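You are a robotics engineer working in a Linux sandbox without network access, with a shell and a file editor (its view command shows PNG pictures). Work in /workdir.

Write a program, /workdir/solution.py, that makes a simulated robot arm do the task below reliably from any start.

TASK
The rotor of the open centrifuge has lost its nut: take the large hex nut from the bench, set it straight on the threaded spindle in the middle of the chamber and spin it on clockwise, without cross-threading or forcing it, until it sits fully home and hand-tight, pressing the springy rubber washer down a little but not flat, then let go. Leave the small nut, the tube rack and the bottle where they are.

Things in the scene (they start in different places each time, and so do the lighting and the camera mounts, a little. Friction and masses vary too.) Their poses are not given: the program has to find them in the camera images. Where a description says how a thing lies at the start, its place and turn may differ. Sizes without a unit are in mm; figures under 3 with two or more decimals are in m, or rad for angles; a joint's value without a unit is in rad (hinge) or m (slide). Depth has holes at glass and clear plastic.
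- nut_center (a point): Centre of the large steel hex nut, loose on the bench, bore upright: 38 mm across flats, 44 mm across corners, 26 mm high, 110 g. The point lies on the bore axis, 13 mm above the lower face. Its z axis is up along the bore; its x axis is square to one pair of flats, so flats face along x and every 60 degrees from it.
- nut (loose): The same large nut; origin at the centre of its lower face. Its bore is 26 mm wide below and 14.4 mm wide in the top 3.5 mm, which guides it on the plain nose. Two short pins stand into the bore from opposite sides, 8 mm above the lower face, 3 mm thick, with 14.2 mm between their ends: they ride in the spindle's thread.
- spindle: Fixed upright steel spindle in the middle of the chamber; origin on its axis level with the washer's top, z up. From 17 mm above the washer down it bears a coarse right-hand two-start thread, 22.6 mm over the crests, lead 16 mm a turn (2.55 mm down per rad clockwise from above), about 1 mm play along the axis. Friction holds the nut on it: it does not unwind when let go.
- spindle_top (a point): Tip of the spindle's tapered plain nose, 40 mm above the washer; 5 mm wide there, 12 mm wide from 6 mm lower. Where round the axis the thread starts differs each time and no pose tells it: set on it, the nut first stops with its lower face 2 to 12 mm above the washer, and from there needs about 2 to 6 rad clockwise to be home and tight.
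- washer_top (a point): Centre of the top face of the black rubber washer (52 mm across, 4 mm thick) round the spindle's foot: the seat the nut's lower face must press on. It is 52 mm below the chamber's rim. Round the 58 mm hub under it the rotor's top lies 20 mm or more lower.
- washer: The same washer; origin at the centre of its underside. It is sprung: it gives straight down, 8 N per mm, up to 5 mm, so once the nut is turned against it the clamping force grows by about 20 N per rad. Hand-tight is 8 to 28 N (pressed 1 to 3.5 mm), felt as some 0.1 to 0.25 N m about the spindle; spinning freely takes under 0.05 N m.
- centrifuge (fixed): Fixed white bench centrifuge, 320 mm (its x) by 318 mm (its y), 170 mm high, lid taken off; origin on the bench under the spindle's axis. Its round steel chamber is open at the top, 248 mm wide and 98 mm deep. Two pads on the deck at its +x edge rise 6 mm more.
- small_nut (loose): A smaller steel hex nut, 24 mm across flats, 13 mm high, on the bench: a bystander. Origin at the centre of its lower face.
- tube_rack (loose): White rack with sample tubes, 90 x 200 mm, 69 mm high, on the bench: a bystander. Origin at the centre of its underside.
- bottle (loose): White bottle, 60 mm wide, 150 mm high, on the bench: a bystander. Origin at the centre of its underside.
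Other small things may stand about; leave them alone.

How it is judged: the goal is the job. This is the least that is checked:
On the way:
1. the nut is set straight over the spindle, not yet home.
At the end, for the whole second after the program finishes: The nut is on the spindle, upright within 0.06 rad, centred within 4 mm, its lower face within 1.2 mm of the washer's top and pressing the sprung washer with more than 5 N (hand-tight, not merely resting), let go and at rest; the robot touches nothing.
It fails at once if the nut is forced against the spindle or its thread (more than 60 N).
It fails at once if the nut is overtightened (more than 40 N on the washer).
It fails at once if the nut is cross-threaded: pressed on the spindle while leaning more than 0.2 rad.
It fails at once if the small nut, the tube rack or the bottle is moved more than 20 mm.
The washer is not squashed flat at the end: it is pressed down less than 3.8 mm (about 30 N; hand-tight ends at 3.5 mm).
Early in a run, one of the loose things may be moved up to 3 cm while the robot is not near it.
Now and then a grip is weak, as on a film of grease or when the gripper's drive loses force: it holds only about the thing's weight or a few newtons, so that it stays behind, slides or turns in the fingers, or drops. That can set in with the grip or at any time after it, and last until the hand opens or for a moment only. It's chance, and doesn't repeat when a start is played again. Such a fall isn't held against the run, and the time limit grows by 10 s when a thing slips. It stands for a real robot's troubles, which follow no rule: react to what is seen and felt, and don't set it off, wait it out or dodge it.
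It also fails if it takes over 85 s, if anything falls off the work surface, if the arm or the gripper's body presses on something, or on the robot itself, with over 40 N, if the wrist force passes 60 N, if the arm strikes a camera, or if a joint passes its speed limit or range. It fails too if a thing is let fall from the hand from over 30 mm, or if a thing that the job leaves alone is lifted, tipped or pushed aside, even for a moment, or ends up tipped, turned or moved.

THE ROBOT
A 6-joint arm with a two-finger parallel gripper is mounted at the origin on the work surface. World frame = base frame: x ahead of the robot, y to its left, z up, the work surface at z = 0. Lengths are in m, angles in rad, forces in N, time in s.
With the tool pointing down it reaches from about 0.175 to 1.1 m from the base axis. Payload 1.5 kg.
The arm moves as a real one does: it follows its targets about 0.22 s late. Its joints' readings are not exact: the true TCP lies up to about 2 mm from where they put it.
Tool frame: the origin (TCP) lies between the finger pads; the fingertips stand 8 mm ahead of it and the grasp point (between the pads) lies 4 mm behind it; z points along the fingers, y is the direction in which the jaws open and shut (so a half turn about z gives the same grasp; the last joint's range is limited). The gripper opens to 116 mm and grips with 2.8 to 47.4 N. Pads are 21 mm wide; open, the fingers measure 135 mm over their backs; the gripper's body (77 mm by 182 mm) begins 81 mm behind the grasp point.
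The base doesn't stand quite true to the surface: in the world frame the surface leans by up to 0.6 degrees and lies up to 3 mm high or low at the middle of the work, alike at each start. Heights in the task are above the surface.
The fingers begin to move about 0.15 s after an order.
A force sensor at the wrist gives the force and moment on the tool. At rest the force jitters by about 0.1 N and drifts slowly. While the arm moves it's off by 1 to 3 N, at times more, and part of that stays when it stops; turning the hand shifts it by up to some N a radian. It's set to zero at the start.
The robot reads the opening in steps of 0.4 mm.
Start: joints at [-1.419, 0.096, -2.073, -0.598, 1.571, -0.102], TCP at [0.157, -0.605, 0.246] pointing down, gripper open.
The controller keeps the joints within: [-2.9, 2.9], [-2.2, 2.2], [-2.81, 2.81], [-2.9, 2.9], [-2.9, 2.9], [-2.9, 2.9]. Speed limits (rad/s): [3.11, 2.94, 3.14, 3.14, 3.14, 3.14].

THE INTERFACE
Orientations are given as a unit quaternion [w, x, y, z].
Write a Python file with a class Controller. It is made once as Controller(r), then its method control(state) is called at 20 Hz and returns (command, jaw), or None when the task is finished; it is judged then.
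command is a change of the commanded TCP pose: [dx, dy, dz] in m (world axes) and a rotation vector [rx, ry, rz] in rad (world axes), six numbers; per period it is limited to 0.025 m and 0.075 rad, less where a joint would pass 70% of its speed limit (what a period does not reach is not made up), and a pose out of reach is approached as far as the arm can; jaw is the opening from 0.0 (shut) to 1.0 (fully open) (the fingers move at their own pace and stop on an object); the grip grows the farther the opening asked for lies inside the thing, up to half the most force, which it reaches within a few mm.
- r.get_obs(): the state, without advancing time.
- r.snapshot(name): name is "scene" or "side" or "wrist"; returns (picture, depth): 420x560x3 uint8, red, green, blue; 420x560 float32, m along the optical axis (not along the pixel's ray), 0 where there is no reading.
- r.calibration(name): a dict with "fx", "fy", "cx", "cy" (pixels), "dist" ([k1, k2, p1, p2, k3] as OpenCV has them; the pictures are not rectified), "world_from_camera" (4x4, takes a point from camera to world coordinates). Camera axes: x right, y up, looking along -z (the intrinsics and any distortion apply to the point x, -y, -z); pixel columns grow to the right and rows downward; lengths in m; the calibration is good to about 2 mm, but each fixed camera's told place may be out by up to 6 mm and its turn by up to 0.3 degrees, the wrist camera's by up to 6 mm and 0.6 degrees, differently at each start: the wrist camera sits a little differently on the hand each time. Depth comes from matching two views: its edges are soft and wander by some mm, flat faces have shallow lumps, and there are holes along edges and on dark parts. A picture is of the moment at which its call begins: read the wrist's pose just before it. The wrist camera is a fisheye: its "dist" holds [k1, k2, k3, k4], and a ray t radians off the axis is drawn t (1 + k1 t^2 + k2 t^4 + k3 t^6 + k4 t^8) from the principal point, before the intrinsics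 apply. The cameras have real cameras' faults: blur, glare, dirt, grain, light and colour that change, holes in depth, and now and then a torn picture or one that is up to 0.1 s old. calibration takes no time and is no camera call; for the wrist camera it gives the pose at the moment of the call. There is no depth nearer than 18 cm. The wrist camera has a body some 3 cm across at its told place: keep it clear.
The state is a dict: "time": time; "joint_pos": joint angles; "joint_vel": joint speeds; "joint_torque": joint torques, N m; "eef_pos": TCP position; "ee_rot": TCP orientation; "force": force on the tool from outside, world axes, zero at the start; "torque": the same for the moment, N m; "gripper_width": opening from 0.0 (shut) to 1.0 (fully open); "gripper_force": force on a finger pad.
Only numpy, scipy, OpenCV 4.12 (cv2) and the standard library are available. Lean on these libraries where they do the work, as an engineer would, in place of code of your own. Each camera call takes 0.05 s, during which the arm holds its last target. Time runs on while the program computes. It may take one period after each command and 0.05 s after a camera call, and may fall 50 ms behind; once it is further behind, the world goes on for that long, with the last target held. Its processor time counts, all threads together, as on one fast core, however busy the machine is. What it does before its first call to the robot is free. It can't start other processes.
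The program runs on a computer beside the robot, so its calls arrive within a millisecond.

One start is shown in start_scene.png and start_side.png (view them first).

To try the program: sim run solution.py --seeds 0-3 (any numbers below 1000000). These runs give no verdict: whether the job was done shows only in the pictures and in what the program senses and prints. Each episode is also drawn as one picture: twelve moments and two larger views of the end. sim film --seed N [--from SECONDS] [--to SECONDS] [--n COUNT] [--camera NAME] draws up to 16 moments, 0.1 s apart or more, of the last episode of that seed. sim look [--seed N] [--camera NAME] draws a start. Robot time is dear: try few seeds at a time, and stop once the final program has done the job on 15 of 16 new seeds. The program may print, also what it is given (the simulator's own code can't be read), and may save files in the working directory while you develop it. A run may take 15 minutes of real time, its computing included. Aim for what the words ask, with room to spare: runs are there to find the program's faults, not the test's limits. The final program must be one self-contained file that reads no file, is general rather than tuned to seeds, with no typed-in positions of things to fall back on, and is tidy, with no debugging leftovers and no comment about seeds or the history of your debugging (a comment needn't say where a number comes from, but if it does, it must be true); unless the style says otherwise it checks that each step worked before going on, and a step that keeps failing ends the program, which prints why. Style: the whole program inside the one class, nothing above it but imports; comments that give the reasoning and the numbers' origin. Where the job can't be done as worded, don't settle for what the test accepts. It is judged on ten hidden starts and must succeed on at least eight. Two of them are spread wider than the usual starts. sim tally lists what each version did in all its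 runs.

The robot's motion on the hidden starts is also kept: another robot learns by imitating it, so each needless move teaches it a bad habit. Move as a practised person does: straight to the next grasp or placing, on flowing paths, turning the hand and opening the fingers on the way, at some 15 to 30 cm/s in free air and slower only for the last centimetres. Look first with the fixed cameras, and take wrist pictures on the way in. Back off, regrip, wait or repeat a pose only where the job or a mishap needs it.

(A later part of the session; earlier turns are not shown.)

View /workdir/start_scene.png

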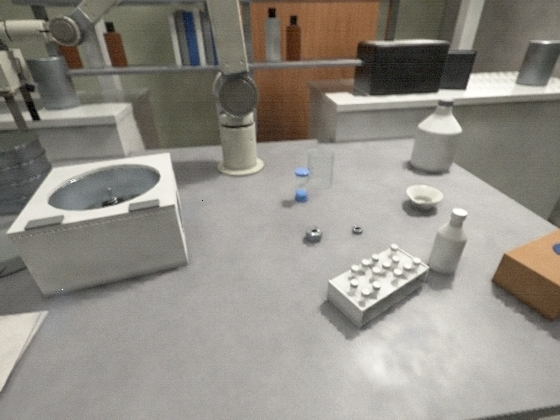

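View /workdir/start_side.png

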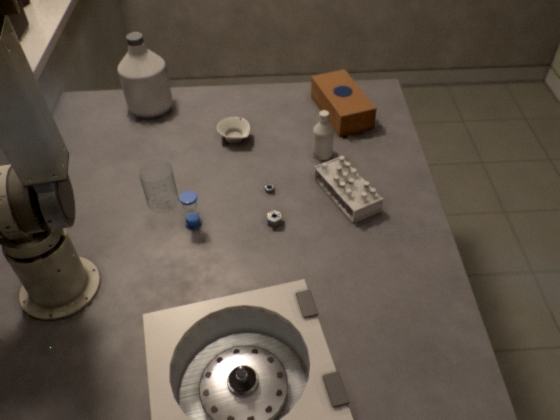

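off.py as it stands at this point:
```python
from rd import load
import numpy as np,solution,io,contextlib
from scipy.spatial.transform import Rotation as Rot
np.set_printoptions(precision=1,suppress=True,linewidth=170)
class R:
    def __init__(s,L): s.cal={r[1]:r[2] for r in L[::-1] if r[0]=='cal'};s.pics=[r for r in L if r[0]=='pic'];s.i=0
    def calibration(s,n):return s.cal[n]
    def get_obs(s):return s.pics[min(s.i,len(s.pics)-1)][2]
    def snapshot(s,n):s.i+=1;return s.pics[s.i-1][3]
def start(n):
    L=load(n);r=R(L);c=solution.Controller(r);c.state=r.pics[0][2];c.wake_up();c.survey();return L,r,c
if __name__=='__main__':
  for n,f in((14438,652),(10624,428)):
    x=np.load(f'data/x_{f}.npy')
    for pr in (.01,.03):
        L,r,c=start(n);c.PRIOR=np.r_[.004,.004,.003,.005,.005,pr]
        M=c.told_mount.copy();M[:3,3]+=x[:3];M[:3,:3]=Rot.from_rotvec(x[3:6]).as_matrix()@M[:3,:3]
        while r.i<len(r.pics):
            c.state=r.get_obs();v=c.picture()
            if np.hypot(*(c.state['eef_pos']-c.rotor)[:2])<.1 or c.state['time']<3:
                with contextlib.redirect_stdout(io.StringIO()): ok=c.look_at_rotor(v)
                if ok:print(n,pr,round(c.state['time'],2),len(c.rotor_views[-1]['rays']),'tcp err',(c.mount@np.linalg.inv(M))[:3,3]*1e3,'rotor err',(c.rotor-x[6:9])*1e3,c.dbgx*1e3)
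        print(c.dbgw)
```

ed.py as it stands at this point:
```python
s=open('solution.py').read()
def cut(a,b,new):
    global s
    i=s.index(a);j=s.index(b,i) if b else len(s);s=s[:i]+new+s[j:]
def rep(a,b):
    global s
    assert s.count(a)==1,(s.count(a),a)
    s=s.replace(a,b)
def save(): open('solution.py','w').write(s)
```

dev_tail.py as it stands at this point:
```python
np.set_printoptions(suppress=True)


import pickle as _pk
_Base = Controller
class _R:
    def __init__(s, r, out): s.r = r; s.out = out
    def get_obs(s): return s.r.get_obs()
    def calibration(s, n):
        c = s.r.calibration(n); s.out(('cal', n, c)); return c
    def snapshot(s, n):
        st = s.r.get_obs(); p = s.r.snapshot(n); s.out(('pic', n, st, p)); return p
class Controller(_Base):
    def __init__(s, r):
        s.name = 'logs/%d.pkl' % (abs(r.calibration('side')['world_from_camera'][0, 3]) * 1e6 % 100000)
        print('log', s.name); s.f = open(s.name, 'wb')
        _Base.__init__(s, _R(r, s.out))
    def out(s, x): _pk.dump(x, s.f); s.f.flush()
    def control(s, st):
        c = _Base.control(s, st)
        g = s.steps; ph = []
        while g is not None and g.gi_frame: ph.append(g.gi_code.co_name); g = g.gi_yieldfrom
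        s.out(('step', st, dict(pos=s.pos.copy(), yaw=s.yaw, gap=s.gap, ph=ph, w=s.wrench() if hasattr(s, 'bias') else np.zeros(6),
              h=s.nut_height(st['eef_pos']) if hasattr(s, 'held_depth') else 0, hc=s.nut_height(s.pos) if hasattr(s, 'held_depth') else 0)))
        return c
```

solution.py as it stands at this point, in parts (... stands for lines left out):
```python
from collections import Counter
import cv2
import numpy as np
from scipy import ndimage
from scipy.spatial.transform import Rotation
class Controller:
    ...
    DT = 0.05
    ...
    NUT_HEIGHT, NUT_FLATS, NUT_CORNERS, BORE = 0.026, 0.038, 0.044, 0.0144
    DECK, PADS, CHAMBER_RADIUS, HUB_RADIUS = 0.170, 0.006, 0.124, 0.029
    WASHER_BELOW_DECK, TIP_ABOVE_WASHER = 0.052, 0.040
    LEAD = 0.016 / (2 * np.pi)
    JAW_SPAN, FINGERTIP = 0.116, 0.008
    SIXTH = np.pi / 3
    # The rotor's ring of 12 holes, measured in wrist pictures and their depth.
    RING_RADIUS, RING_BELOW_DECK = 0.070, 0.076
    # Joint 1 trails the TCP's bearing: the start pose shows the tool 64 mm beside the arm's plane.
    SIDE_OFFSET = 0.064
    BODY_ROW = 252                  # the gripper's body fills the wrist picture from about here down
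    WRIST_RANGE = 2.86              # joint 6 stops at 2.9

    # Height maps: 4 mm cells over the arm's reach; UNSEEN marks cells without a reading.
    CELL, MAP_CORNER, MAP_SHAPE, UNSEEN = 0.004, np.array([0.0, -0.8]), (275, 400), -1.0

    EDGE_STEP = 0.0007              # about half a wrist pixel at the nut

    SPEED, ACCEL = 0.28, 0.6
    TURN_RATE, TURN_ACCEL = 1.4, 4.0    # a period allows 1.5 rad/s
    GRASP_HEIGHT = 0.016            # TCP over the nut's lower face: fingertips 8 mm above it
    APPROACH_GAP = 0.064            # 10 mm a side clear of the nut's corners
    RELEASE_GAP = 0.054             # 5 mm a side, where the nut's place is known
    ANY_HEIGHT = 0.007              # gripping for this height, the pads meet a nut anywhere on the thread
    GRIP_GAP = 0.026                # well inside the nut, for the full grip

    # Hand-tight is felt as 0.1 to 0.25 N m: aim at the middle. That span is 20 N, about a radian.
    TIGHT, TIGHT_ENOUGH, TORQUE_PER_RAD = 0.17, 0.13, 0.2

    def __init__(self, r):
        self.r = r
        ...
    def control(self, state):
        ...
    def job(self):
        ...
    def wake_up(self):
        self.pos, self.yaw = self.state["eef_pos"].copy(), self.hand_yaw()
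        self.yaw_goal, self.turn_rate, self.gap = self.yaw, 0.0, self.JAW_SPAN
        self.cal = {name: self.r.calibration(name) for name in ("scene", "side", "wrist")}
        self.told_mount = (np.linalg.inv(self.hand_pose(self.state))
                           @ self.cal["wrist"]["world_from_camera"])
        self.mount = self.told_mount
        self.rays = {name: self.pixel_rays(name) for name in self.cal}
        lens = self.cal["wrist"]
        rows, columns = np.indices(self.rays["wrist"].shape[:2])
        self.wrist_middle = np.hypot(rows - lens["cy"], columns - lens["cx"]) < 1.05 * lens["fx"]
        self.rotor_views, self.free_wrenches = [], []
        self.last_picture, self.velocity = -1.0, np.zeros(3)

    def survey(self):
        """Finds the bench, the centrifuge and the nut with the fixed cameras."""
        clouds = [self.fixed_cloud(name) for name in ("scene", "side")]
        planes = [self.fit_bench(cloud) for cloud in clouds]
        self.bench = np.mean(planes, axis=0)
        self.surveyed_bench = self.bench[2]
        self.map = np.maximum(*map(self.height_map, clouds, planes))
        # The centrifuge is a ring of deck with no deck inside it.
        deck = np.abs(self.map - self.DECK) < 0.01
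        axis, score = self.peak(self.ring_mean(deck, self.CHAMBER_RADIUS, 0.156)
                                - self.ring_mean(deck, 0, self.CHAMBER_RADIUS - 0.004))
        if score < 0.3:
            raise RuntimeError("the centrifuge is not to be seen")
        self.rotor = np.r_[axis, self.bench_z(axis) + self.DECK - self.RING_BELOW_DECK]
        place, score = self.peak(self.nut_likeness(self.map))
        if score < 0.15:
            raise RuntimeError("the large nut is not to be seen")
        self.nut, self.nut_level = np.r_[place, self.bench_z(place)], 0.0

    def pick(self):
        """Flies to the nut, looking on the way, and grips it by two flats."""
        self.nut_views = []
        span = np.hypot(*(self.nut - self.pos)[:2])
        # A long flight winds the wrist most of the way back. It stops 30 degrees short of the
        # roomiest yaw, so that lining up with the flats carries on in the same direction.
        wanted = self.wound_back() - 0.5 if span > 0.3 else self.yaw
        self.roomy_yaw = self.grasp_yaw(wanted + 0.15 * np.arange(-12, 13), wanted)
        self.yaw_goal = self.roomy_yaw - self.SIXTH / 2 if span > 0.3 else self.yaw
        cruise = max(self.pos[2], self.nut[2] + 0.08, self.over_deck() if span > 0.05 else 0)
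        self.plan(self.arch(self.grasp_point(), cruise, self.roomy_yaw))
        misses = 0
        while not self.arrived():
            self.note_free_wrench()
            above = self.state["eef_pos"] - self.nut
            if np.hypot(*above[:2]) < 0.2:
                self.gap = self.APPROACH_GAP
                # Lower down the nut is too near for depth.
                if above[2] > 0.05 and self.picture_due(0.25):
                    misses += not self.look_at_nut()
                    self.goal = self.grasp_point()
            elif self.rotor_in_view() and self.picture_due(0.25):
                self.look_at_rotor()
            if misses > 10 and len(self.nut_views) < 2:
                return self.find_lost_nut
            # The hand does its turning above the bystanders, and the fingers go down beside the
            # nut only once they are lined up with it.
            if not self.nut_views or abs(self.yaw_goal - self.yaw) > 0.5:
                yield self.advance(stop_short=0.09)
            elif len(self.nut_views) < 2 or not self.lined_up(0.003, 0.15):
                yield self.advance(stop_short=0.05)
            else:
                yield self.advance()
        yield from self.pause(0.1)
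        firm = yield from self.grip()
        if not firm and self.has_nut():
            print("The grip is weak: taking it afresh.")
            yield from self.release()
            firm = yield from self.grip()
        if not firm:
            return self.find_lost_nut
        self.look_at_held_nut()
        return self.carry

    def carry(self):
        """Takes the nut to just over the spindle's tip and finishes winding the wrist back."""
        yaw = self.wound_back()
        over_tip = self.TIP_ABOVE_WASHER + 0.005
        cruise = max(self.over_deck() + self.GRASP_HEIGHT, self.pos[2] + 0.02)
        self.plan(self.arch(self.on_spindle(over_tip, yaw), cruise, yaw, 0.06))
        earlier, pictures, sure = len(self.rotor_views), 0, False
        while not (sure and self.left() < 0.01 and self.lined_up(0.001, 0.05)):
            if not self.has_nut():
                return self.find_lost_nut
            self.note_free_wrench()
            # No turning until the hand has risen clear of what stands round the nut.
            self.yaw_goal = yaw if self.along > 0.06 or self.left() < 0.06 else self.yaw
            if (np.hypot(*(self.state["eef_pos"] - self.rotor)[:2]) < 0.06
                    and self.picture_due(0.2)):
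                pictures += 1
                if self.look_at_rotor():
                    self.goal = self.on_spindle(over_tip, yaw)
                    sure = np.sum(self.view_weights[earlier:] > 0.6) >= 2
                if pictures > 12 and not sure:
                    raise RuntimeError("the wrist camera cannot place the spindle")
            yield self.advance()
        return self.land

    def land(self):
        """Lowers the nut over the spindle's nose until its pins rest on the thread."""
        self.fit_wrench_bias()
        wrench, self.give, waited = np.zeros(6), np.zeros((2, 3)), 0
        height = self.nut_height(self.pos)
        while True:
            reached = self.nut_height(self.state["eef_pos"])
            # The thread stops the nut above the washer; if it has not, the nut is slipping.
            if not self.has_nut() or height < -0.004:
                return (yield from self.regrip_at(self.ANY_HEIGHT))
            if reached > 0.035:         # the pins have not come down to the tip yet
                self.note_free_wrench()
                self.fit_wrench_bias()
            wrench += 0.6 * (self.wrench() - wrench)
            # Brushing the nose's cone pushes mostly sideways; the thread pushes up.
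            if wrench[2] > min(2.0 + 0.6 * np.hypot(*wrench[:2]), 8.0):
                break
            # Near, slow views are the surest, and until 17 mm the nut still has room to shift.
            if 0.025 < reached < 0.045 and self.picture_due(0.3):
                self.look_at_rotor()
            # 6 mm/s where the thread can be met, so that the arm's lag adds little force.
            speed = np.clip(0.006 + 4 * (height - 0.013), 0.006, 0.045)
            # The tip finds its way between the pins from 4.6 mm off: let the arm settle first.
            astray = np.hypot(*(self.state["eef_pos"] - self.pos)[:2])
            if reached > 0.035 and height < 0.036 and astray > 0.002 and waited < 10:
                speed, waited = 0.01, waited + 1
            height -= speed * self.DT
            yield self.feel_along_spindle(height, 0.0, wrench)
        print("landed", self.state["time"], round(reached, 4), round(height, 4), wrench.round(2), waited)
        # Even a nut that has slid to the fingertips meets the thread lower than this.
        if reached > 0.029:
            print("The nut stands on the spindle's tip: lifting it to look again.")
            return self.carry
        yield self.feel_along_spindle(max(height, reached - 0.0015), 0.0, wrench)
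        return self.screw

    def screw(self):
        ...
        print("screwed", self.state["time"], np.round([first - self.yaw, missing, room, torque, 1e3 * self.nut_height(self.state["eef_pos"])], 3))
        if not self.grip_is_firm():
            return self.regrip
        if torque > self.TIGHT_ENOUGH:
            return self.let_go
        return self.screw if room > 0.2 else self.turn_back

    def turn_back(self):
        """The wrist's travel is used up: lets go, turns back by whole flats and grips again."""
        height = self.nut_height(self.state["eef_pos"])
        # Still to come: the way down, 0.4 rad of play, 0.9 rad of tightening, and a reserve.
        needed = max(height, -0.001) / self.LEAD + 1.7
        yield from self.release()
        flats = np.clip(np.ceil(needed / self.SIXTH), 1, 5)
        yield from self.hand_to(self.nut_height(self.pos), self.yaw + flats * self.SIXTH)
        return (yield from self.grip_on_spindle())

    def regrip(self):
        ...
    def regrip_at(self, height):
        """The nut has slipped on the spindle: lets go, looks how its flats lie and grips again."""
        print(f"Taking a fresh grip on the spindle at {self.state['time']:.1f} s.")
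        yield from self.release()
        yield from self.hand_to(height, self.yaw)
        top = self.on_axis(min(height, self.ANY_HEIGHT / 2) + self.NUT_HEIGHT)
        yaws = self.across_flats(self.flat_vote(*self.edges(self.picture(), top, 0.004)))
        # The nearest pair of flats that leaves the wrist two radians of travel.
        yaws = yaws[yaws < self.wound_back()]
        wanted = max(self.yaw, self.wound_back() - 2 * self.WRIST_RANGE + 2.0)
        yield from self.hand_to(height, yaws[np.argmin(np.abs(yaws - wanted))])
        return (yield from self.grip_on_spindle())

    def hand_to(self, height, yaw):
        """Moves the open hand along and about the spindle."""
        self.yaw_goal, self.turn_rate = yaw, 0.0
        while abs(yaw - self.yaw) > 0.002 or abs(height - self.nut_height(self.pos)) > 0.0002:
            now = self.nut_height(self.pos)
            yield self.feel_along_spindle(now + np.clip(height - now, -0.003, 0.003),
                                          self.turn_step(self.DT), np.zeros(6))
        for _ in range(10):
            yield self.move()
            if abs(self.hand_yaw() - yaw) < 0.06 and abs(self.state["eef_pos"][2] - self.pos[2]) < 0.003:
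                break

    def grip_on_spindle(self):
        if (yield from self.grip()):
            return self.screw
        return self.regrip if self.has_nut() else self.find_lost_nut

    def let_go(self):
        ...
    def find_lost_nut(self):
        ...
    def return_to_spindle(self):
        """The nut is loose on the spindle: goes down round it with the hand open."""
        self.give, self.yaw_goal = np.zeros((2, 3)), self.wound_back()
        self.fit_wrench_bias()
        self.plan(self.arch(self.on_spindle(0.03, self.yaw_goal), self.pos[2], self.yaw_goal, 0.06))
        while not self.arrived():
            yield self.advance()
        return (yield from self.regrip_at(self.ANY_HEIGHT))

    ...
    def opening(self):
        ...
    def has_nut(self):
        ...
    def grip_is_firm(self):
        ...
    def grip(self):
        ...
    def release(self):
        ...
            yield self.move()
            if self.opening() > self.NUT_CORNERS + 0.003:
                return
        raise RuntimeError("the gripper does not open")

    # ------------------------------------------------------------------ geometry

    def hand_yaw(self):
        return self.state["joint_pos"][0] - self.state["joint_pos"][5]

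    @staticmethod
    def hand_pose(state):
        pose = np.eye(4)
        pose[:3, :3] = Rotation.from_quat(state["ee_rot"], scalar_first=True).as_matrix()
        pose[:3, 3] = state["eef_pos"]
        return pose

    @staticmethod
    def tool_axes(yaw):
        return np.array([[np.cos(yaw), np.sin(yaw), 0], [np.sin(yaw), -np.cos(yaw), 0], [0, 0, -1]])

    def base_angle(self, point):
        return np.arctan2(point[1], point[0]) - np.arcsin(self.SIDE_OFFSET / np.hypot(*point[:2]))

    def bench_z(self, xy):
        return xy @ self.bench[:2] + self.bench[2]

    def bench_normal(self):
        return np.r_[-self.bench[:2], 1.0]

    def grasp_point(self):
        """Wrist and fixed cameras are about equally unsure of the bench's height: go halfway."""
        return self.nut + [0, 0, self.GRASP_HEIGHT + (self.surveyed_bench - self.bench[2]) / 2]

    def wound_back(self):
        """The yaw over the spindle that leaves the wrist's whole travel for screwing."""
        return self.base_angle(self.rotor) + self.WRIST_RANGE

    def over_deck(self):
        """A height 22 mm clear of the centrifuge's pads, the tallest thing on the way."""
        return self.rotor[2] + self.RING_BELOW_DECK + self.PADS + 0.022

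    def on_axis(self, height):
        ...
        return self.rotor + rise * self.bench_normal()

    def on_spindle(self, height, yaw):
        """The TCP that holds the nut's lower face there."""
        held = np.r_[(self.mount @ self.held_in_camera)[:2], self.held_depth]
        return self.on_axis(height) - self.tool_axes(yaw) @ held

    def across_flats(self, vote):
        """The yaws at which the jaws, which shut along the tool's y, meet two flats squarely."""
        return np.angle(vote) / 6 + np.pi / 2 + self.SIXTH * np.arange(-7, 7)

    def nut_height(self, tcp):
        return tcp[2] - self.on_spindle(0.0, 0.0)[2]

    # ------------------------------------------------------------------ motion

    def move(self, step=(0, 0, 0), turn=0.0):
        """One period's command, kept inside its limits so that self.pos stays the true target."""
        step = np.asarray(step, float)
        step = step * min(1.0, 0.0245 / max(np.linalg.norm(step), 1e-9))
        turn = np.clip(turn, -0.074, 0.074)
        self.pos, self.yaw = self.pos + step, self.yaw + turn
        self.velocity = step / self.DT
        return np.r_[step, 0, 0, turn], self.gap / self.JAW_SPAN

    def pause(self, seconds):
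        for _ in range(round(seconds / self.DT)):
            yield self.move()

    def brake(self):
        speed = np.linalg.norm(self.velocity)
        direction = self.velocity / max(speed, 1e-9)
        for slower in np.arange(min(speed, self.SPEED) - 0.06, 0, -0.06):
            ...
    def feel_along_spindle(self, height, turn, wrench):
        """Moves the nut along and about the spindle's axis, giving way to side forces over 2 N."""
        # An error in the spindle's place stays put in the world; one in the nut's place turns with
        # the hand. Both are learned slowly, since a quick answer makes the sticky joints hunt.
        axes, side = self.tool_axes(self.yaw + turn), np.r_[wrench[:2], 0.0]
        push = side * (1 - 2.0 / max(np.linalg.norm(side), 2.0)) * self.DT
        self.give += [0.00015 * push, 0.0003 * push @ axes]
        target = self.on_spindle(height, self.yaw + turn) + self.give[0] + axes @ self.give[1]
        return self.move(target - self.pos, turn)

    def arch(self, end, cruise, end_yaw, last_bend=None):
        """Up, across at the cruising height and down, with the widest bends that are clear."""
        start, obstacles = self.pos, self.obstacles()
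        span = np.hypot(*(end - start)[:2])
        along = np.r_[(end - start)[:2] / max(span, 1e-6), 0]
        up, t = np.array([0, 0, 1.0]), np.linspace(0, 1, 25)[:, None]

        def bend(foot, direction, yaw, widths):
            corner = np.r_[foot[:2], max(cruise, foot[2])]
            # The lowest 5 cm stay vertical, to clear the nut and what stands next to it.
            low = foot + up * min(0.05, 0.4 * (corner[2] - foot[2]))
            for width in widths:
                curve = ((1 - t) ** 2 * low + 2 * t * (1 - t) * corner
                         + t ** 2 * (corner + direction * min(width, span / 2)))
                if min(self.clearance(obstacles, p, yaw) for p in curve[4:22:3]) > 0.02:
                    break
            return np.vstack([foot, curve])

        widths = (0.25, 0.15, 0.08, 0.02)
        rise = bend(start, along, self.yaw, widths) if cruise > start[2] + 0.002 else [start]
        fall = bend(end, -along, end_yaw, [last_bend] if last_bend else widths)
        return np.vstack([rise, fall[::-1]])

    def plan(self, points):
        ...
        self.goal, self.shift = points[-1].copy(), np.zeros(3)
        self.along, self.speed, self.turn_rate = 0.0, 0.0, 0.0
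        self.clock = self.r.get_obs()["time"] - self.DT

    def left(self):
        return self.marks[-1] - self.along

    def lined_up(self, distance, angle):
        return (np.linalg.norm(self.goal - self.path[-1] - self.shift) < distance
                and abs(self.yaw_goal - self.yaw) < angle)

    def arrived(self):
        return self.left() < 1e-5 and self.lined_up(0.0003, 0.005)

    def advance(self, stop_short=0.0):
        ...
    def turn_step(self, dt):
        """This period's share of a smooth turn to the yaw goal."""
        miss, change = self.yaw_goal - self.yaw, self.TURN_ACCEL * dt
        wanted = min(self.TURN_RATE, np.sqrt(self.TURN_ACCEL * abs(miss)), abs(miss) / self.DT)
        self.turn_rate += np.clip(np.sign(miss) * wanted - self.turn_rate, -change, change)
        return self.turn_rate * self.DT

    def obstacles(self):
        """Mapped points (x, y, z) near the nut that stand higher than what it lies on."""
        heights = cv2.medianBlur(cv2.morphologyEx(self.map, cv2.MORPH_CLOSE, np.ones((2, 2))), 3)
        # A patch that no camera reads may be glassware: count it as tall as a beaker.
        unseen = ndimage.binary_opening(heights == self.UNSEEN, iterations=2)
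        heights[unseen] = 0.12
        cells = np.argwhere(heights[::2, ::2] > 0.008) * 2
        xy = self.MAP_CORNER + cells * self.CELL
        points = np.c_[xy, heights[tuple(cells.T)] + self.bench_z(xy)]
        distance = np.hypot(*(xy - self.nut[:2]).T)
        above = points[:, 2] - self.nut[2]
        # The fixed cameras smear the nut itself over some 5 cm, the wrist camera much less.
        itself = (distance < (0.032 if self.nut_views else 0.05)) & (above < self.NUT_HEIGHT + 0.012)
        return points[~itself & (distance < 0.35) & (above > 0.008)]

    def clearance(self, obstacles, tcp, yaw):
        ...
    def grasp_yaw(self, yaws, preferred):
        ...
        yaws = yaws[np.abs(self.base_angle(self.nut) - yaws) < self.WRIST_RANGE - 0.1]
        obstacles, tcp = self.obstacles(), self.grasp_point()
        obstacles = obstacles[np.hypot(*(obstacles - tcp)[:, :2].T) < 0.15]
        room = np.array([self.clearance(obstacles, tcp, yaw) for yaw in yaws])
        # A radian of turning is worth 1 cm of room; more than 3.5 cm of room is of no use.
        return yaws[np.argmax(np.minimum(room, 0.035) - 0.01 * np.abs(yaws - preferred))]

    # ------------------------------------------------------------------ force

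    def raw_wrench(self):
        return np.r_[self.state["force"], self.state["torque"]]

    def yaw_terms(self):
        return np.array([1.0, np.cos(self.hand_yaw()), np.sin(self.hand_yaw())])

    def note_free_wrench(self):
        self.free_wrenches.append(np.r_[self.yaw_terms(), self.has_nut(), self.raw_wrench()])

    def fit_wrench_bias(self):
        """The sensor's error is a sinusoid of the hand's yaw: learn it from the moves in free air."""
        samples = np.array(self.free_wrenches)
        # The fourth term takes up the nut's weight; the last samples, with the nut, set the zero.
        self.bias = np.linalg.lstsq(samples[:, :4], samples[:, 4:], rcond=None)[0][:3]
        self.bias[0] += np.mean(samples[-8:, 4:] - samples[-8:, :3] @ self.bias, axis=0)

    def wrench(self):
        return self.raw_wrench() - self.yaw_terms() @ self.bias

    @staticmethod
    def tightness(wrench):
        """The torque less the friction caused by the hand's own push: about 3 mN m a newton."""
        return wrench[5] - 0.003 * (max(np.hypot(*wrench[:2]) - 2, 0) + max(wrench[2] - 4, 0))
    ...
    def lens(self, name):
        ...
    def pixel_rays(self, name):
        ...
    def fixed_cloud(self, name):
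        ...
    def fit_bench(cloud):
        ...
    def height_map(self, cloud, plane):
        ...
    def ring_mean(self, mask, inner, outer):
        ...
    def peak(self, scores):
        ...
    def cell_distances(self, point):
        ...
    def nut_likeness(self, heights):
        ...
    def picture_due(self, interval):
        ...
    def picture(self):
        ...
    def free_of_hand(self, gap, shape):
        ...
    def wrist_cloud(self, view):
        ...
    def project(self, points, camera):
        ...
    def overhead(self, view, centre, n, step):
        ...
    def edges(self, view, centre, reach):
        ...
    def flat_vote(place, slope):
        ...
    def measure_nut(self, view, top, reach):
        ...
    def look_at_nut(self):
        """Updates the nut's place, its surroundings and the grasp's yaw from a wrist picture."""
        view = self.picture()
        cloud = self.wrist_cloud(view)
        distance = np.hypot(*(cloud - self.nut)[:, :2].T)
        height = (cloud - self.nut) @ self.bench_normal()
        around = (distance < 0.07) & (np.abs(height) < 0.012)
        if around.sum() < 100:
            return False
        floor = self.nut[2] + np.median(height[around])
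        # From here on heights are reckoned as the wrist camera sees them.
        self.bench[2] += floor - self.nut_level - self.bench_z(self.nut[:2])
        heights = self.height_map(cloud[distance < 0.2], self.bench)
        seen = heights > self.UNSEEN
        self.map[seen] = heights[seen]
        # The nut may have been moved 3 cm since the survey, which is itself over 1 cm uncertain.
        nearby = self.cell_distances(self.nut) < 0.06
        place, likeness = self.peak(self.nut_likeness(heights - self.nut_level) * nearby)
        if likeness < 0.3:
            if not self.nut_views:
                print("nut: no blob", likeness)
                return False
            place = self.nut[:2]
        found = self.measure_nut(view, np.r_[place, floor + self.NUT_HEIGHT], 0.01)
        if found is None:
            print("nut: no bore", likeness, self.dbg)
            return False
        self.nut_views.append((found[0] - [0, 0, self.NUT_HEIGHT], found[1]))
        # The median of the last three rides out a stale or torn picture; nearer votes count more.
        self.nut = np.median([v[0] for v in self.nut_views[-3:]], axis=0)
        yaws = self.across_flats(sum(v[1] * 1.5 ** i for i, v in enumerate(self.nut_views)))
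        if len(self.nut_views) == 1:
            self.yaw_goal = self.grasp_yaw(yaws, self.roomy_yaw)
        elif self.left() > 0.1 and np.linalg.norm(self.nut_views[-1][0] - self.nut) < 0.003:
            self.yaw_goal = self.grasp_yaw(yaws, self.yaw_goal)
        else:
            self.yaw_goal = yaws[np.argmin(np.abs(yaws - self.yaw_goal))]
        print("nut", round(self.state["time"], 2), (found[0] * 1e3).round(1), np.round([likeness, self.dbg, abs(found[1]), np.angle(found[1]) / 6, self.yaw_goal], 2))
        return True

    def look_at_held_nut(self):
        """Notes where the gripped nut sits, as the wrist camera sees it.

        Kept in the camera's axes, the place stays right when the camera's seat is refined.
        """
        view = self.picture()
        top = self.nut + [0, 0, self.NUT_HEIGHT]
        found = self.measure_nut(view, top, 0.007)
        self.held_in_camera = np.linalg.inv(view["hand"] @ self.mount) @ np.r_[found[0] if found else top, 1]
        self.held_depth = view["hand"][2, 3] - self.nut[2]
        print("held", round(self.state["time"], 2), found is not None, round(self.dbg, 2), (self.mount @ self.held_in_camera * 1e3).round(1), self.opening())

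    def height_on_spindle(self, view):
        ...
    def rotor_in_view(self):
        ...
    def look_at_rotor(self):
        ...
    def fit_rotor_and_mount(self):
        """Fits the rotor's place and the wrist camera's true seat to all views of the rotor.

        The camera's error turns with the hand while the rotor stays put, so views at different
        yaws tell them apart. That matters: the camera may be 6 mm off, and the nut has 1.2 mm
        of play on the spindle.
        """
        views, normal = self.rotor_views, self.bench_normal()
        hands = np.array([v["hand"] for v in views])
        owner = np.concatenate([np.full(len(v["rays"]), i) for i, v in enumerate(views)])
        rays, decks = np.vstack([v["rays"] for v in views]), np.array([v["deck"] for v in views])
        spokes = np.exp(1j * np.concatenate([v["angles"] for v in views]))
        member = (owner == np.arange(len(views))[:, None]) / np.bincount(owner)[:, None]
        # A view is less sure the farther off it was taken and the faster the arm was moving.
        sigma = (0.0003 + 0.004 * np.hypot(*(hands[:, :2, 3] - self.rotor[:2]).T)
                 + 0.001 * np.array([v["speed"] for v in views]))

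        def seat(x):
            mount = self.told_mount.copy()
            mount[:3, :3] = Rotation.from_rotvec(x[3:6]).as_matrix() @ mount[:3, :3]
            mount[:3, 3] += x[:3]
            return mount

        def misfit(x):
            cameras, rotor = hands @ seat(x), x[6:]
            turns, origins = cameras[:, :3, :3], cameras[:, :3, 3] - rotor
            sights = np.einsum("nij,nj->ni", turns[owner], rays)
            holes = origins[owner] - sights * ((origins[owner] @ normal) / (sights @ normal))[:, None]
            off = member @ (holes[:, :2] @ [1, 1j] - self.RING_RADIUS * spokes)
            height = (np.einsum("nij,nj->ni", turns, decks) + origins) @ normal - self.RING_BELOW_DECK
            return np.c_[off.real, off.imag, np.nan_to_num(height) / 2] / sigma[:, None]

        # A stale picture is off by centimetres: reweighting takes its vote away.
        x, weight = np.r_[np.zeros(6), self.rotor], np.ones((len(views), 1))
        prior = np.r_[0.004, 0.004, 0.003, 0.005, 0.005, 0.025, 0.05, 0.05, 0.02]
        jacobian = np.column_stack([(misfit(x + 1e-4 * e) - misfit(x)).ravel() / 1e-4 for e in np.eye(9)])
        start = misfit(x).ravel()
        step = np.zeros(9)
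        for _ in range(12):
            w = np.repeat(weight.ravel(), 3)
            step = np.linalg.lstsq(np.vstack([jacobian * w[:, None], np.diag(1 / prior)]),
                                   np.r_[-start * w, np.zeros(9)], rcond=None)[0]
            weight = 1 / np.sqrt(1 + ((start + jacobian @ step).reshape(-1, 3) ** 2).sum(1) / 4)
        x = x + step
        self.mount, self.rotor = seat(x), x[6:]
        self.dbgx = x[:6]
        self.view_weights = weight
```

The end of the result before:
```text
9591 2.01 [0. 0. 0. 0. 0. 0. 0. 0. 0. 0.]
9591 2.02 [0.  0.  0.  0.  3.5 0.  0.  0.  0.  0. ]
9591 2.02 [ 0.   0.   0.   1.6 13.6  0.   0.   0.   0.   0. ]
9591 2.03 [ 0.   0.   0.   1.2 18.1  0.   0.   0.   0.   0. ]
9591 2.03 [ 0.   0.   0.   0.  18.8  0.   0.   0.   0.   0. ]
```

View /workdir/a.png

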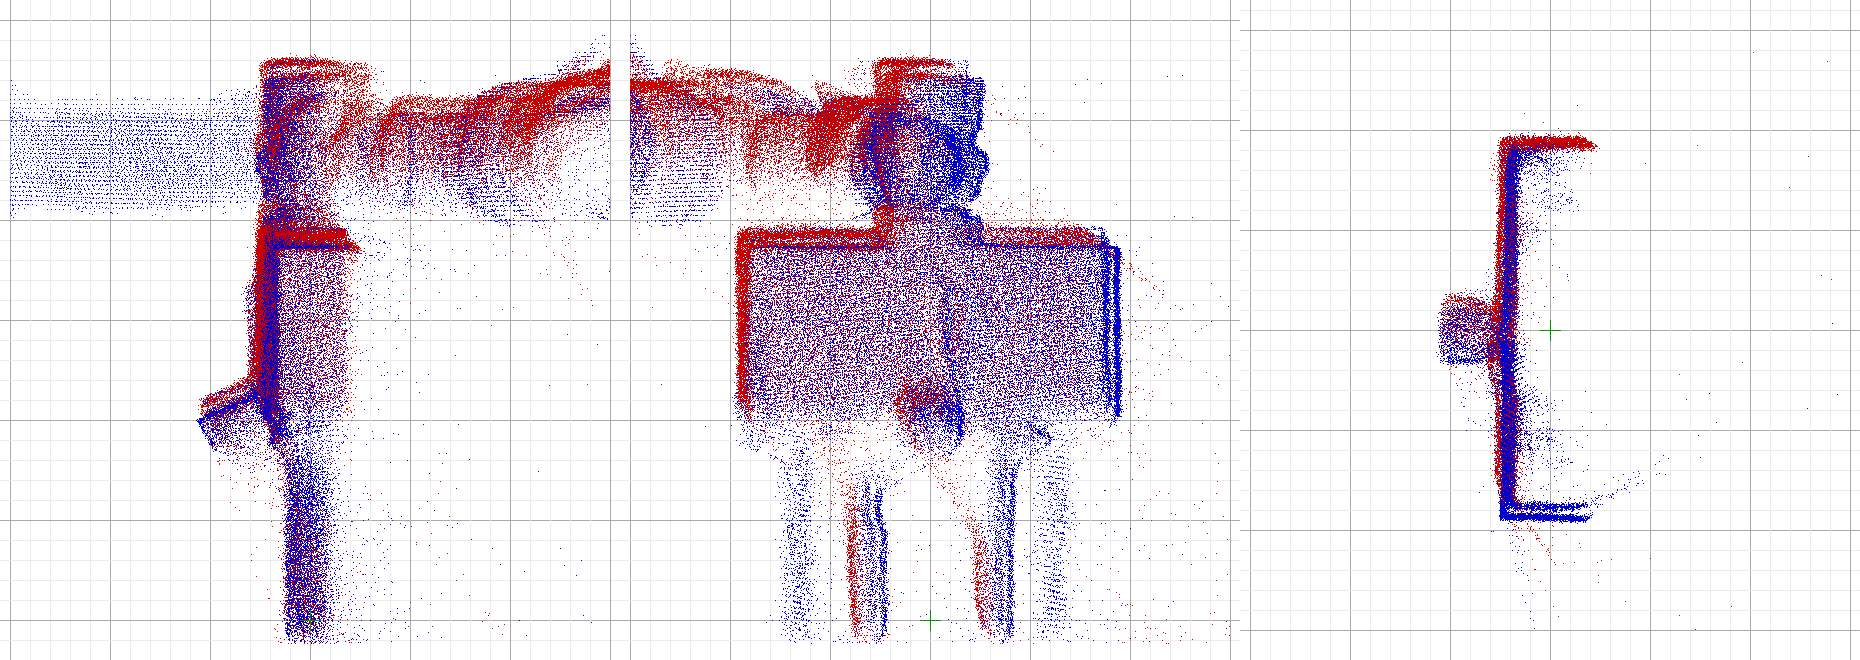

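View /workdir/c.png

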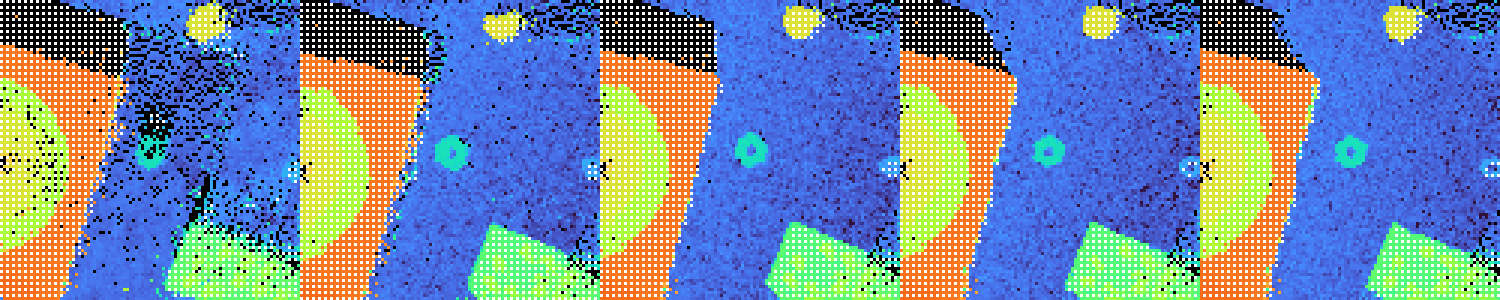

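```bash
cd /workdir; python3 - <<'E'
from off import *
L,r,c=start(9591)
S=[x for x in L if x[0]=='step']
for s in S[-5:]:print(s[1]['time'],s[1]['eef_pos']*1e3,s[1]['force'],s[1]['torque']*10,s[1]['joint_pos'][0]-s[1]['joint_pos'][5])
E
python3 - <<'E'
from ed import *
import ed
cut("    def pick(self):","        yield from self.pause(0.1)\n        firm",'''    def pick(self):
        """Flies to the nut, looking on the way, and grips it by two flats."""
        self.nut_views, self.nut_is_sure, self.room = [], False, 0.0
        span = np.hypot(*(self.nut - self.pos)[:2])
        # A long flight winds the wrist most of the way back. It stops 30 degrees short of the
        # roomiest yaw, so that lining up with the flats carries on in the same direction.
        wanted = self.wound_back() - 0.5 if span > 0.3 else self.yaw
        self.roomy_yaw = self.best_grasp(wanted + 0.15 * np.arange(-12, 13), wanted)[0]
        self.yaw_goal = self.roomy_yaw - self.SIXTH / 2 if span > 0.3 else self.yaw
        cruise = max(self.pos[2], self.nut[2] + 0.08, self.over_deck() if span > 0.05 else 0)
        self.plan(self.arch(self.grasp_point(), cruise, self.roomy_yaw))
        pictures = 0
        while not self.arrived():
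            self.note_free_wrench()
            above = self.state["eef_pos"] - self.nut
            if np.hypot(*above[:2]) < 0.2:
                self.gap = self.APPROACH_GAP
                # Lower down the nut is too near for depth.
                if above[2] > 0.05 and self.picture_due(0.25):
                    pictures += 1
                    self.look_at_nut()
                    self.goal = self.grasp_point()
            elif self.rotor_in_view() and self.picture_due(0.25):
                self.look_at_rotor()
            if pictures > 24:
                if self.nut_is_sure:
                    raise RuntimeError("there is no room for the hand round the nut")
                return self.find_lost_nut
            yield self.advance(stop_short=self.approach_gate())
''')
rep("    def carry(self):",'''    def approach_gate(self):
        """How far short of the nut the hand must stay for now; a gate once passed stays open."""
        # The body's corners lie 0.1 m from the axes it turns and leans about.
        swing = (0.1 * (abs(self.yaw_goal - self.yaw) + abs(self.lean_goal - self.lean))
                 + np.linalg.norm(self.goal - self.path[-1] - self.shift))
        if self.left() > self.BODY_CLEAR - 1e-4 and not (self.nut_is_sure and swing < self.room - 0.002):
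            return self.BODY_CLEAR
        # The fingers go down beside the nut only once they are lined up with it.
        if self.left() > 0.05 - 1e-4 and not (self.nut_is_sure and self.lined_up(0.003, 0.15)):
            return 0.05
        return 0.0

    def carry(self):''')
rep("        yaw = self.wound_back()\n        over_tip","        # A leaning hand needs up to 0.3 rad more of joint 6 for the same yaw.\n        yaw = self.wound_back() - (0.3 if self.lean_goal else 0.0)\n        over_tip")
rep("self.along > 0.06 or self.left() < 0.06","self.along > min(self.BODY_CLEAR, self.left())")
rep('''        yield self.feel_along_spindle(max(height, reached - 0.0015), 0.0, wrench)
        return self.screw''','''        yield self.feel_along_spindle(max(height, reached - 0.0015), 0.0, wrench)
        return self.regrip if self.lean_goal else self.screw''')
rep('''"""The nut has slipped on the spindle: lets go, looks how its flats lie and grips again."""''','''"""After a slip or a leaning grasp: lets go, looks how the flats lie and grips upright."""''')
rep('''        yield from self.hand_to(height, self.yaw)
''','''        if self.lean_goal:
            upright = [0, 0, self.grasp_point()[2] - self.nut[2], 1]
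            self.lean_goal, self.held_in_camera = 0.0, np.linalg.solve(self.mount, upright)
        yield from self.hand_to(height, self.yaw)
''')
cut("        # The nearest pair of flats that","        yield from self.hand_to(height, yaws[",'''        # The nearest flats that leave the wrist travel enough, or else as much as there is.
        yaws = yaws[yaws < self.wound_back()]
        wanted = max(self.yaw, self.wound_back() - 2 * self.WRIST_RANGE + self.turn_needed(height))
''')
cut("    def turn_back(self):","        yield from self.hand_to(self.nut_height",'''    def turn_needed(self, height):
        """The way down the thread, 0.4 rad of play, 0.9 rad of tightening and a reserve."""
        return max(height, -0.001) / self.LEAD + 1.7

    def turn_back(self):
        """The wrist's travel is used up: lets go, turns back by whole flats and grips again."""
        needed = self.turn_needed(self.nut_height(self.state["eef_pos"]))
        yield from self.release()
        flats = np.clip(np.round(needed / self.SIXTH), 1, 5)
''')
rep("        while abs(yaw - self.yaw) > 0.002 or abs(height - self.nut_height(self.pos)) > 0.0002:","        while self.misturn() > 0.002 or abs(height - self.nut_height(self.pos)) > 0.0002:")
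rep('''            if abs(self.hand_yaw() - yaw) < 0.06 and abs(self.state["eef_pos"][2] - self.pos[2]) < 0.003:
                break
''','''            self.note_free_wrench()
            if abs(self.hand_yaw() - yaw) < 0.06 and abs(self.state["eef_pos"][2] - self.pos[2]) < 0.003:
                break
''')
rep('''        if (yield from self.grip()):
            return self.screw''','''        self.fit_wrench_bias(zero_from=3)
        if (yield from self.grip()):
            return self.screw''')
rep("            now = self.nut_height(self.pos)\n","            self.note_free_wrench()\n            now = self.nut_height(self.pos)\n")
cut("    def hand_yaw(self):","    @staticmethod\n    def hand_pose",'''    def hand_yaw(self):
        """Exact from the jaws' direction, which stays level; the joints tell which whole turn."""
        rough = self.state["joint_pos"][0] - self.state["joint_pos"][5]
        jaws = self.hand_pose(self.state)[:3, 1]
        return rough + np.angle((1j * jaws[0] - jaws[1]) * np.exp(-1j * rough))

''')
cut("    @staticmethod\n    def tool_axes","    def base_angle",'''    @staticmethod
    def tool_axes(yaw, lean):
        """Pointing down, tipped by `lean` about the jaws' axis toward the wrist camera's side."""
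        return Rotation.from_euler("ZYX", [yaw, lean, np.pi]).as_matrix()

''')
cut("    def grasp_point(self):","    def wound_back",'''    def grasp_point(self):
        """Wrist and fixed cameras are about equally unsure of the bench's height: go halfway."""
        surveyed = np.r_[self.nut[:2], 1] @ self.surveyed_bench + self.nut_level
        # Leaning dips one corner of the fingertips.
        return np.r_[self.nut[:2], (self.nut[2] + surveyed) / 2 + self.GRASP_HEIGHT + 0.006 * abs(self.lean_goal)]

''')
rep("self.surveyed_bench = self.bench[2]","self.surveyed_bench = self.bench.copy()")
cut("        held = np.r_[(self.mount","    def across_flats",'''        return self.on_axis(height) - self.tool_axes(yaw, self.lean) @ (self.mount @ self.held_in_camera)[:3]

''')
cut("    def move(self","    def pause",'''    def move(self, step=(0, 0, 0), turn=0.0):
        """One period's command, kept inside its limits so that self.pos stays the true target."""
        step = np.asarray(step, float)
        step = step * min(1.0, 0.0245 / max(np.linalg.norm(step), 1e-9))
        before = self.tool_axes(self.yaw, self.lean)
        self.pos, self.velocity = self.pos + step, step / self.DT
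        self.yaw += np.clip(turn, -0.07, 0.07)
        self.lean += np.clip(0.3 * (self.lean_goal - self.lean), -0.025, 0.025)
        rotation = Rotation.from_matrix(self.tool_axes(self.yaw, self.lean) @ before.T)
        return np.r_[step, rotation.as_rotvec()], self.gap / self.JAW_SPAN

''')
rep("self.tool_axes(self.yaw + turn), np","self.tool_axes(self.yaw + turn, 0.0), np")
rep("        self.yaw_goal, self.turn_rate, self.gap = self.yaw, 0.0, self.JAW_SPAN\n","        self.yaw_goal, self.turn_rate, self.gap = self.yaw, 0.0, self.JAW_SPAN\n        self.lean = self.lean_goal = 0.0\n")
rep("start, obstacles = self.pos, self.obstacles()","start, free_space = self.pos, self.free_space()")
cut("                if min(self.clearance(obstacles","            return np.vstack([foot",'''                # Clear by 5 cm, since a thing may get moved by 3, or no tighter than straight up.
                hand = self.hand_points(yaw, self.lean)
                bent = curve[4:22:3, None]
                straight = foot + up * (bent[..., 2:] - foot[2])
                if np.all(self.clearance(free_space, bent + hand)
                          > np.minimum(0.05, self.clearance(free_space, straight + hand) - 0.003)):
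                    break
''')
rep('''    def lined_up(self, distance, angle):
        return (np.linalg.norm(self.goal - self.path[-1] - self.shift) < distance
                and abs(self.yaw_goal - self.yaw) < angle)''','''    def misturn(self):
        return max(abs(self.yaw_goal - self.yaw), abs(self.lean_goal - self.lean))

    def lined_up(self, distance, angle):
        return np.linalg.norm(self.goal - self.path[-1] - self.shift) < distance and self.misturn() < angle''')
cut("    def obstacles(self):","    # ------------------------------------------------------------------ force",'''    # ------------------------------------------------------------------ room for the hand

    def free_space(self):
        """Heights above the nut's seat, and for each a map of the distance to things that tall."""
        heights = cv2.medianBlur(cv2.morphologyEx(self.map, cv2.MORPH_CLOSE, np.ones((2, 2))), 3)
        # A patch that no camera reads may be glassware: count it as tall as a beaker.
        unseen = ndimage.binary_opening(heights == self.UNSEEN, iterations=2)
        heights = np.where(unseen, 0.12, heights) - self.nut_level
        # The fixed cameras smear the nut itself over some 5 cm, the wrist camera much less.
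        itself = self.cell_distances(self.nut) < (0.032 if self.nut_views else 0.05)
        heights[itself & (unseen | (heights < self.NUT_HEIGHT + 0.012))] = 0
        levels = np.arange(0.008, 0.18, 0.012)
        maps = [cv2.distanceTransform((heights < level).astype(np.uint8), cv2.DIST_L2, 5) for level in levels]
        # What reaches one level may reach almost to the next.
        return self.nut[2] + levels + 0.008, np.minimum(np.array(maps), 100) * self.CELL

    def hand_points(self, yaw, lean):
        """Points on the underside of the hand, from the TCP, in world axes.

        Seen in the fixed cameras' depth, the 77 mm of the gripper's body are a slab of 44 mm and
        a lump on the side away from the wrist camera.
        """
        gap = self.APPROACH_GAP / 2
        half = [(x, gap + y, z) for x in (-0.0105, 0.0105) for y in (0, 0.012)
                for z in (self.FINGERTIP, -0.03, -0.06)]
        half += [(x, gap + 0.04, -0.085) for x in (-0.015, 0.015)]
        half += [(x, y, -0.095) for x in (-0.022, 0.022) for y in (0, 0.03, 0.06, 0.091)]
        half += [(-0.056, 0, -0.085), (-0.056, 0.018, -0.085), (-0.04, 0.055, -0.09)]
        camera = self.mount[:3, 3] + [(x, y, 0.016) for x in (-0.016, 0.016) for y in (-0.016, 0.016)]
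        return np.vstack([half, np.multiply(half, [1, -1, 1]), camera]) @ self.tool_axes(yaw, lean).T

    def clearance(self, free_space, points):
        """Least distance to any mapped thing, for each set of points."""
        tops, maps = free_space
        cells = np.rint((points[..., :2] - self.MAP_CORNER) / self.CELL).astype(int)
        cells = np.clip(cells, 0, np.subtract(self.MAP_SHAPE, 1))
        beside = np.moveaxis(maps[:, cells[..., 0], cells[..., 1]], 0, -1)
        return np.hypot(beside, np.maximum(points[..., 2:] - tops, 0)).min(axis=(-2, -1))

    def best_grasp(self, yaws, preferred):
        """The (yaw, lean, clearance) that best trades room for the hand against needless motion."""
        options = np.array([(yaw, lean) for yaw in yaws for lean in (0, 0.2, -0.2, 0.35, -0.35)
                            if abs(self.base_angle(self.nut) - yaw) < self.WRIST_RANGE - 0.1 - abs(lean)])
        hands = self.grasp_point() + np.array([self.hand_points(*option) for option in options])
        room = self.clearance(self.free_space(), hands)
        # Turning by one flat pays below some 17 mm of room. Leaning, which is for a nut close by
        # the centrifuge's wall, costs a regrip and pays below some 12 mm.
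        lean = np.abs(options[:, 1])
        cost = np.exp(-room / 0.012) + 0.15 * np.abs(options[:, 0] - preferred) + 0.2 * (lean > 0) + 0.3 * lean
        best = cost.argmin()
        return *options[best], room[best]

''')
rep("    GRIP_GAP =","    BODY_CLEAR = 0.09               # this far above a grasp, the gripper's body is above the deck\n    GRIP_GAP =")
cut("    def note_free_wrench","    def wrench(self)",'''    def note_free_wrench(self):
        self.free_wrenches.append((np.r_[self.yaw_terms(), self.has_nut()], self.raw_wrench(), self.lean))

    def fit_wrench_bias(self, zero_from=8):
        """The sensor's error is a sinusoid of the hand's yaw: learn it from the moves in free air."""
        terms, readings, leans = map(np.array, zip(*self.free_wrenches))
        upright = np.abs(leans) < 0.02
        # The fourth term takes up the nut's weight; the last few samples set the zero.
        self.bias = np.linalg.lstsq(terms[upright], readings[upright], rcond=None)[0][:3]
        self.bias[0] += np.mean((readings - terms[:, :3] @ self.bias)[-zero_from:], axis=0)

''')
cut("        # The median of the last three","        print(\"nut\"",'''        # A jump is a stale picture or a moved nut: believe it when the next picture agrees.
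        places = np.array([place for place, _ in self.nut_views[-2:]])
        self.nut_is_sure = len(places) == 2 and np.linalg.norm(places[1] - places[0]) < 0.004
        if len(places) == 2 and not self.nut_is_sure:
            print("nut jump", (found[0] * 1e3).round(1))
            return False
        self.nut = places[-1]
        # Nearer pictures count for more.
        yaws = self.across_flats(sum(vote * 1.5 ** i for i, (_, vote) in enumerate(self.nut_views)))
        if len(places) == 1 or self.left() > self.BODY_CLEAR - 1e-4:
            preferred = self.yaw_goal if self.nut_is_sure else self.roomy_yaw
            self.yaw_goal, self.lean_goal, self.room = self.best_grasp(yaws, preferred)
        else:
            self.yaw_goal = yaws[np.argmin(np.abs(yaws - self.yaw_goal))]
''')
rep("np.angle(found[1]) / 6, self.yaw_goal], 2)","np.angle(found[1]) / 6, self.room * 100, self.lean_goal, self.yaw_goal], 2)")
cut("        self.held_in_camera = np.linalg.inv(view","        print(\"held\"",'''        foot = (found[0] if found else top) - [0, 0, self.NUT_HEIGHT]
        self.held_in_camera = np.linalg.solve(view["hand"] @ self.mount, np.r_[foot, 1])
''')
rep('''        self.told_mount = (np.linalg.inv(self.hand_pose(self.state))
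                           @ self.cal["wrist"]["world_from_camera"])
''','''        self.told_mount = np.linalg.solve(self.hand_pose(self.state), self.cal["wrist"]["world_from_camera"])
        self.told_mount[:3] = Rotation.from_rotvec([0, 0, self.CAMERA_TWIST]).as_matrix() @ self.told_mount[:3]
''')
rep("    BODY_ROW =","    # The fit of the wrist camera's seat finds it turned about the tool axis by this on average.\n    CAMERA_TWIST = 0.017\n    BODY_ROW =")
rep("0.005, 0.005, 0.025, 0.05","0.005, 0.005, 0.008, 0.05")
rep("        self.give, self.yaw_goal = np.zeros((2, 3)), self.wound_back()\n        self.fit_wrench_bias()\n","        self.give, self.yaw_goal = np.zeros((2, 3)), min(self.yaw, self.wound_back() - 0.3)\n")
save()
E
sed -i "s/hasattr(s, 'held_depth')/hasattr(s, 'held_in_camera')/g" dev_tail.py
python3 - <<'E'
from off import *
import time
print(solution.Controller.tool_axes(.5,.2))
for n in (9591,14929,97441,21504,1333):
    L,r,c=start(n);c.nut_views=[];c.left=lambda:1;w=c.wound_back()-.5;t=time.process_time();g=c.best_grasp(w+.15*np.arange(-12,13),w);c.roomy_yaw=c.yaw_goal=g[0]
    P=c.arch(c.grasp_point(),.245,g[0]);print(n,np.round(g,3).tolist(),time.process_time()-t,np.hypot(*(P[1]-P[-1])[:2]))
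    while len(c.nut_views)<6:
        c.state=r.get_obs();t=time.process_time()
        if np.hypot(*(c.state['eef_pos']-c.nut)[:2])<.2: c.look_at_nut()
        else:
            with contextlib.redirect_stdout(io.StringIO()): c.look_at_rotor()
    print('cpu',time.process_time()-t,c.dbgx*1e3)
E
```

```text
4.2 [470.9 114.8 109.5] [-2.4 -3.7 -1.1] [ 1.3 -0.4  1.3] 2.0228498331186566
4.25 [470.2 114.8  98.5] [-1.  -3.9 -1.3] [ 1.2 -0.3  1.3] 2.0237485914683084
4.3 [469.8 114.7  89.6] [-2.4 -4.8  0.3] [ 1.3 -0.1  1.4] 2.0241822734731634
4.35 [470.  114.8  82.4] [-1.6 -5.2  0.4] [ 1.4 -0.3  1.3] 2.0246110691221624
4.45 [470.9 114.9  69.7] [-1.1 -4.5  0. ] [ 1.4 -0.3  1.3] 2.02500116115946
[[ 0.9  0.5 -0.2]
 [ 0.5 -0.9 -0.1]
 [-0.2  0.  -1. ]]
9591 [0.814, 0.35, 0.017] 0.14819439499999998 0.019999999999999993
nut 2.85 [465.3 116.   24.8] [0.8 0.7 0.5 0.4 0.8 0.3 1. ]
nut 3.1 [465.9 114.9  25.9] [0.8 0.8 0.5 0.4 3.  0.3 1. ]
nut 3.35 [467.  113.2  26.7] [0.8 0.8 0.5 0.5 3.2 0.3 1. ]
nut 3.6 [468.1 112.   27. ] [0.9 0.8 0.5 0.4 3.2 0.3 1. ]
nut jump [488.2 127.8  27.1]
nut: no bore 2.5413233e-17 0.21015452
nut 4.35 [488.3 129.2  26.9] [0.7 0.8 0.7 0.4 2.3 0.  1. ]
cpu 0.06093932199999985 [-3.3 -1.4 -0.  -1.4 -1.4 -3.9]
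14929 [0.472, 0.0, 0.026] 0.18386455299999982 0.25
nut 3.6 [645.7 274.6  24.9] [ 0.8  0.8  0.4  0.5  4.4  0.  -0. ]
nut 3.85 [645.5 274.   25. ] [ 0.8  0.8  0.4  0.5  4.4  0.  -0. ]
nut 4.1 [645.7 273.6  25.3] [ 0.8  0.7  0.4  0.5  4.4  0.  -0. ]
nut 4.35 [646.  272.7  25.6] [ 0.9  0.8  0.5  0.5  4.4  0.  -0. ]
nut 4.6 [645.8 271.7  25.8] [ 0.8  0.7  0.5  0.5  4.4  0.  -0. ]
nut 4.85 [645.3 271.1  25.9] [ 0.9  0.7  0.5  0.5  4.4  0.  -0. ]
cpu 0.06116278499999961 [ 4.   1.8  0.  -2.4  1.5  2.9]
97441 [1.531, 0.0, 0.029] 0.17997025999999972 0.15
nut 3.3 [411.6 260.7  21.2] [ 0.8  0.8  0.5 -0.3  4.   0.   1.3]
nut 3.55 [411.3 261.   21.5] [ 0.9  0.8  0.5 -0.3  3.8  0.   1.3]
nut jump [385.  273.   21.6]
nut 4.05 [384.4 273.3  21.7] [ 0.9  0.8  0.4 -0.3  3.6  0.   1.3]
nut 4.3 [384.1 273.6  21.9] [ 0.9  0.8  0.5 -0.3  3.6  0.   1.3]
nut 4.55 [383.1 274.   22. ] [ 0.9  0.8  0.4 -0.3  3.2  0.   1.3]
cpu 0.04786098300000052 [-1.8  0.6  0.   2.5 -1.8 -2.4]
21504 [1.785, 0.0, 0.039] 0.20794010900000082 0.25
nut 3.1 [453.  243.   21.8] [0.8 0.7 0.5 0.  4.2 0.  1.6]
nut 3.35 [452.2 242.3  22.1] [0.8 0.7 0.5 0.1 4.2 0.  1.6]
nut 3.6 [451.6 242.6  22.3] [0.8 0.8 0.3 0.1 4.5 0.  1.6]
nut 3.85 [451.3 243.2  22.4] [0.9 0.8 0.5 0.  4.1 0.  1.6]
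nut 4.1 [451.1 243.5  22.3] [0.9 0.8 0.6 0.  4.  0.  1.6]
nut 4.35 [450.8 243.6  22.2] [0.9 0.8 0.4 0.1 4.2 0.  1.6]
cpu 0.0464407609999995 [2.3 0.  0.  4.3 1.6 4.8]
1333 [1.965, 0.0, 0.041] 0.17420610499999967 0.25
nut 3.45 [544.5 260.4  28.6] [0.8 0.8 0.5 0.3 2.3 0.  1.9]
nut 3.7 [544.2 260.3  28.3] [0.8 0.8 0.5 0.3 6.2 0.  1.9]
nut 3.95 [543.8 260.9  28.2] [0.8 0.8 0.6 0.3 5.8 0.  1.9]
nut 4.2 [543.4 260.9  27.9] [0.8 0.8 0.5 0.3 5.8 0.  1.9]
nut 4.45 [543.1 260.7  27.7] [0.9 0.8 0.5 0.3 5.9 0.  1.9]
nut 4.7 [543.2 260.4  27.7] [0.9 0.7 0.6 0.3 6.6 0.  1.9]
cpu 0.0473464770000005 [-1.1 -1.1 -0.   3.1 -0.2  1.4]
```

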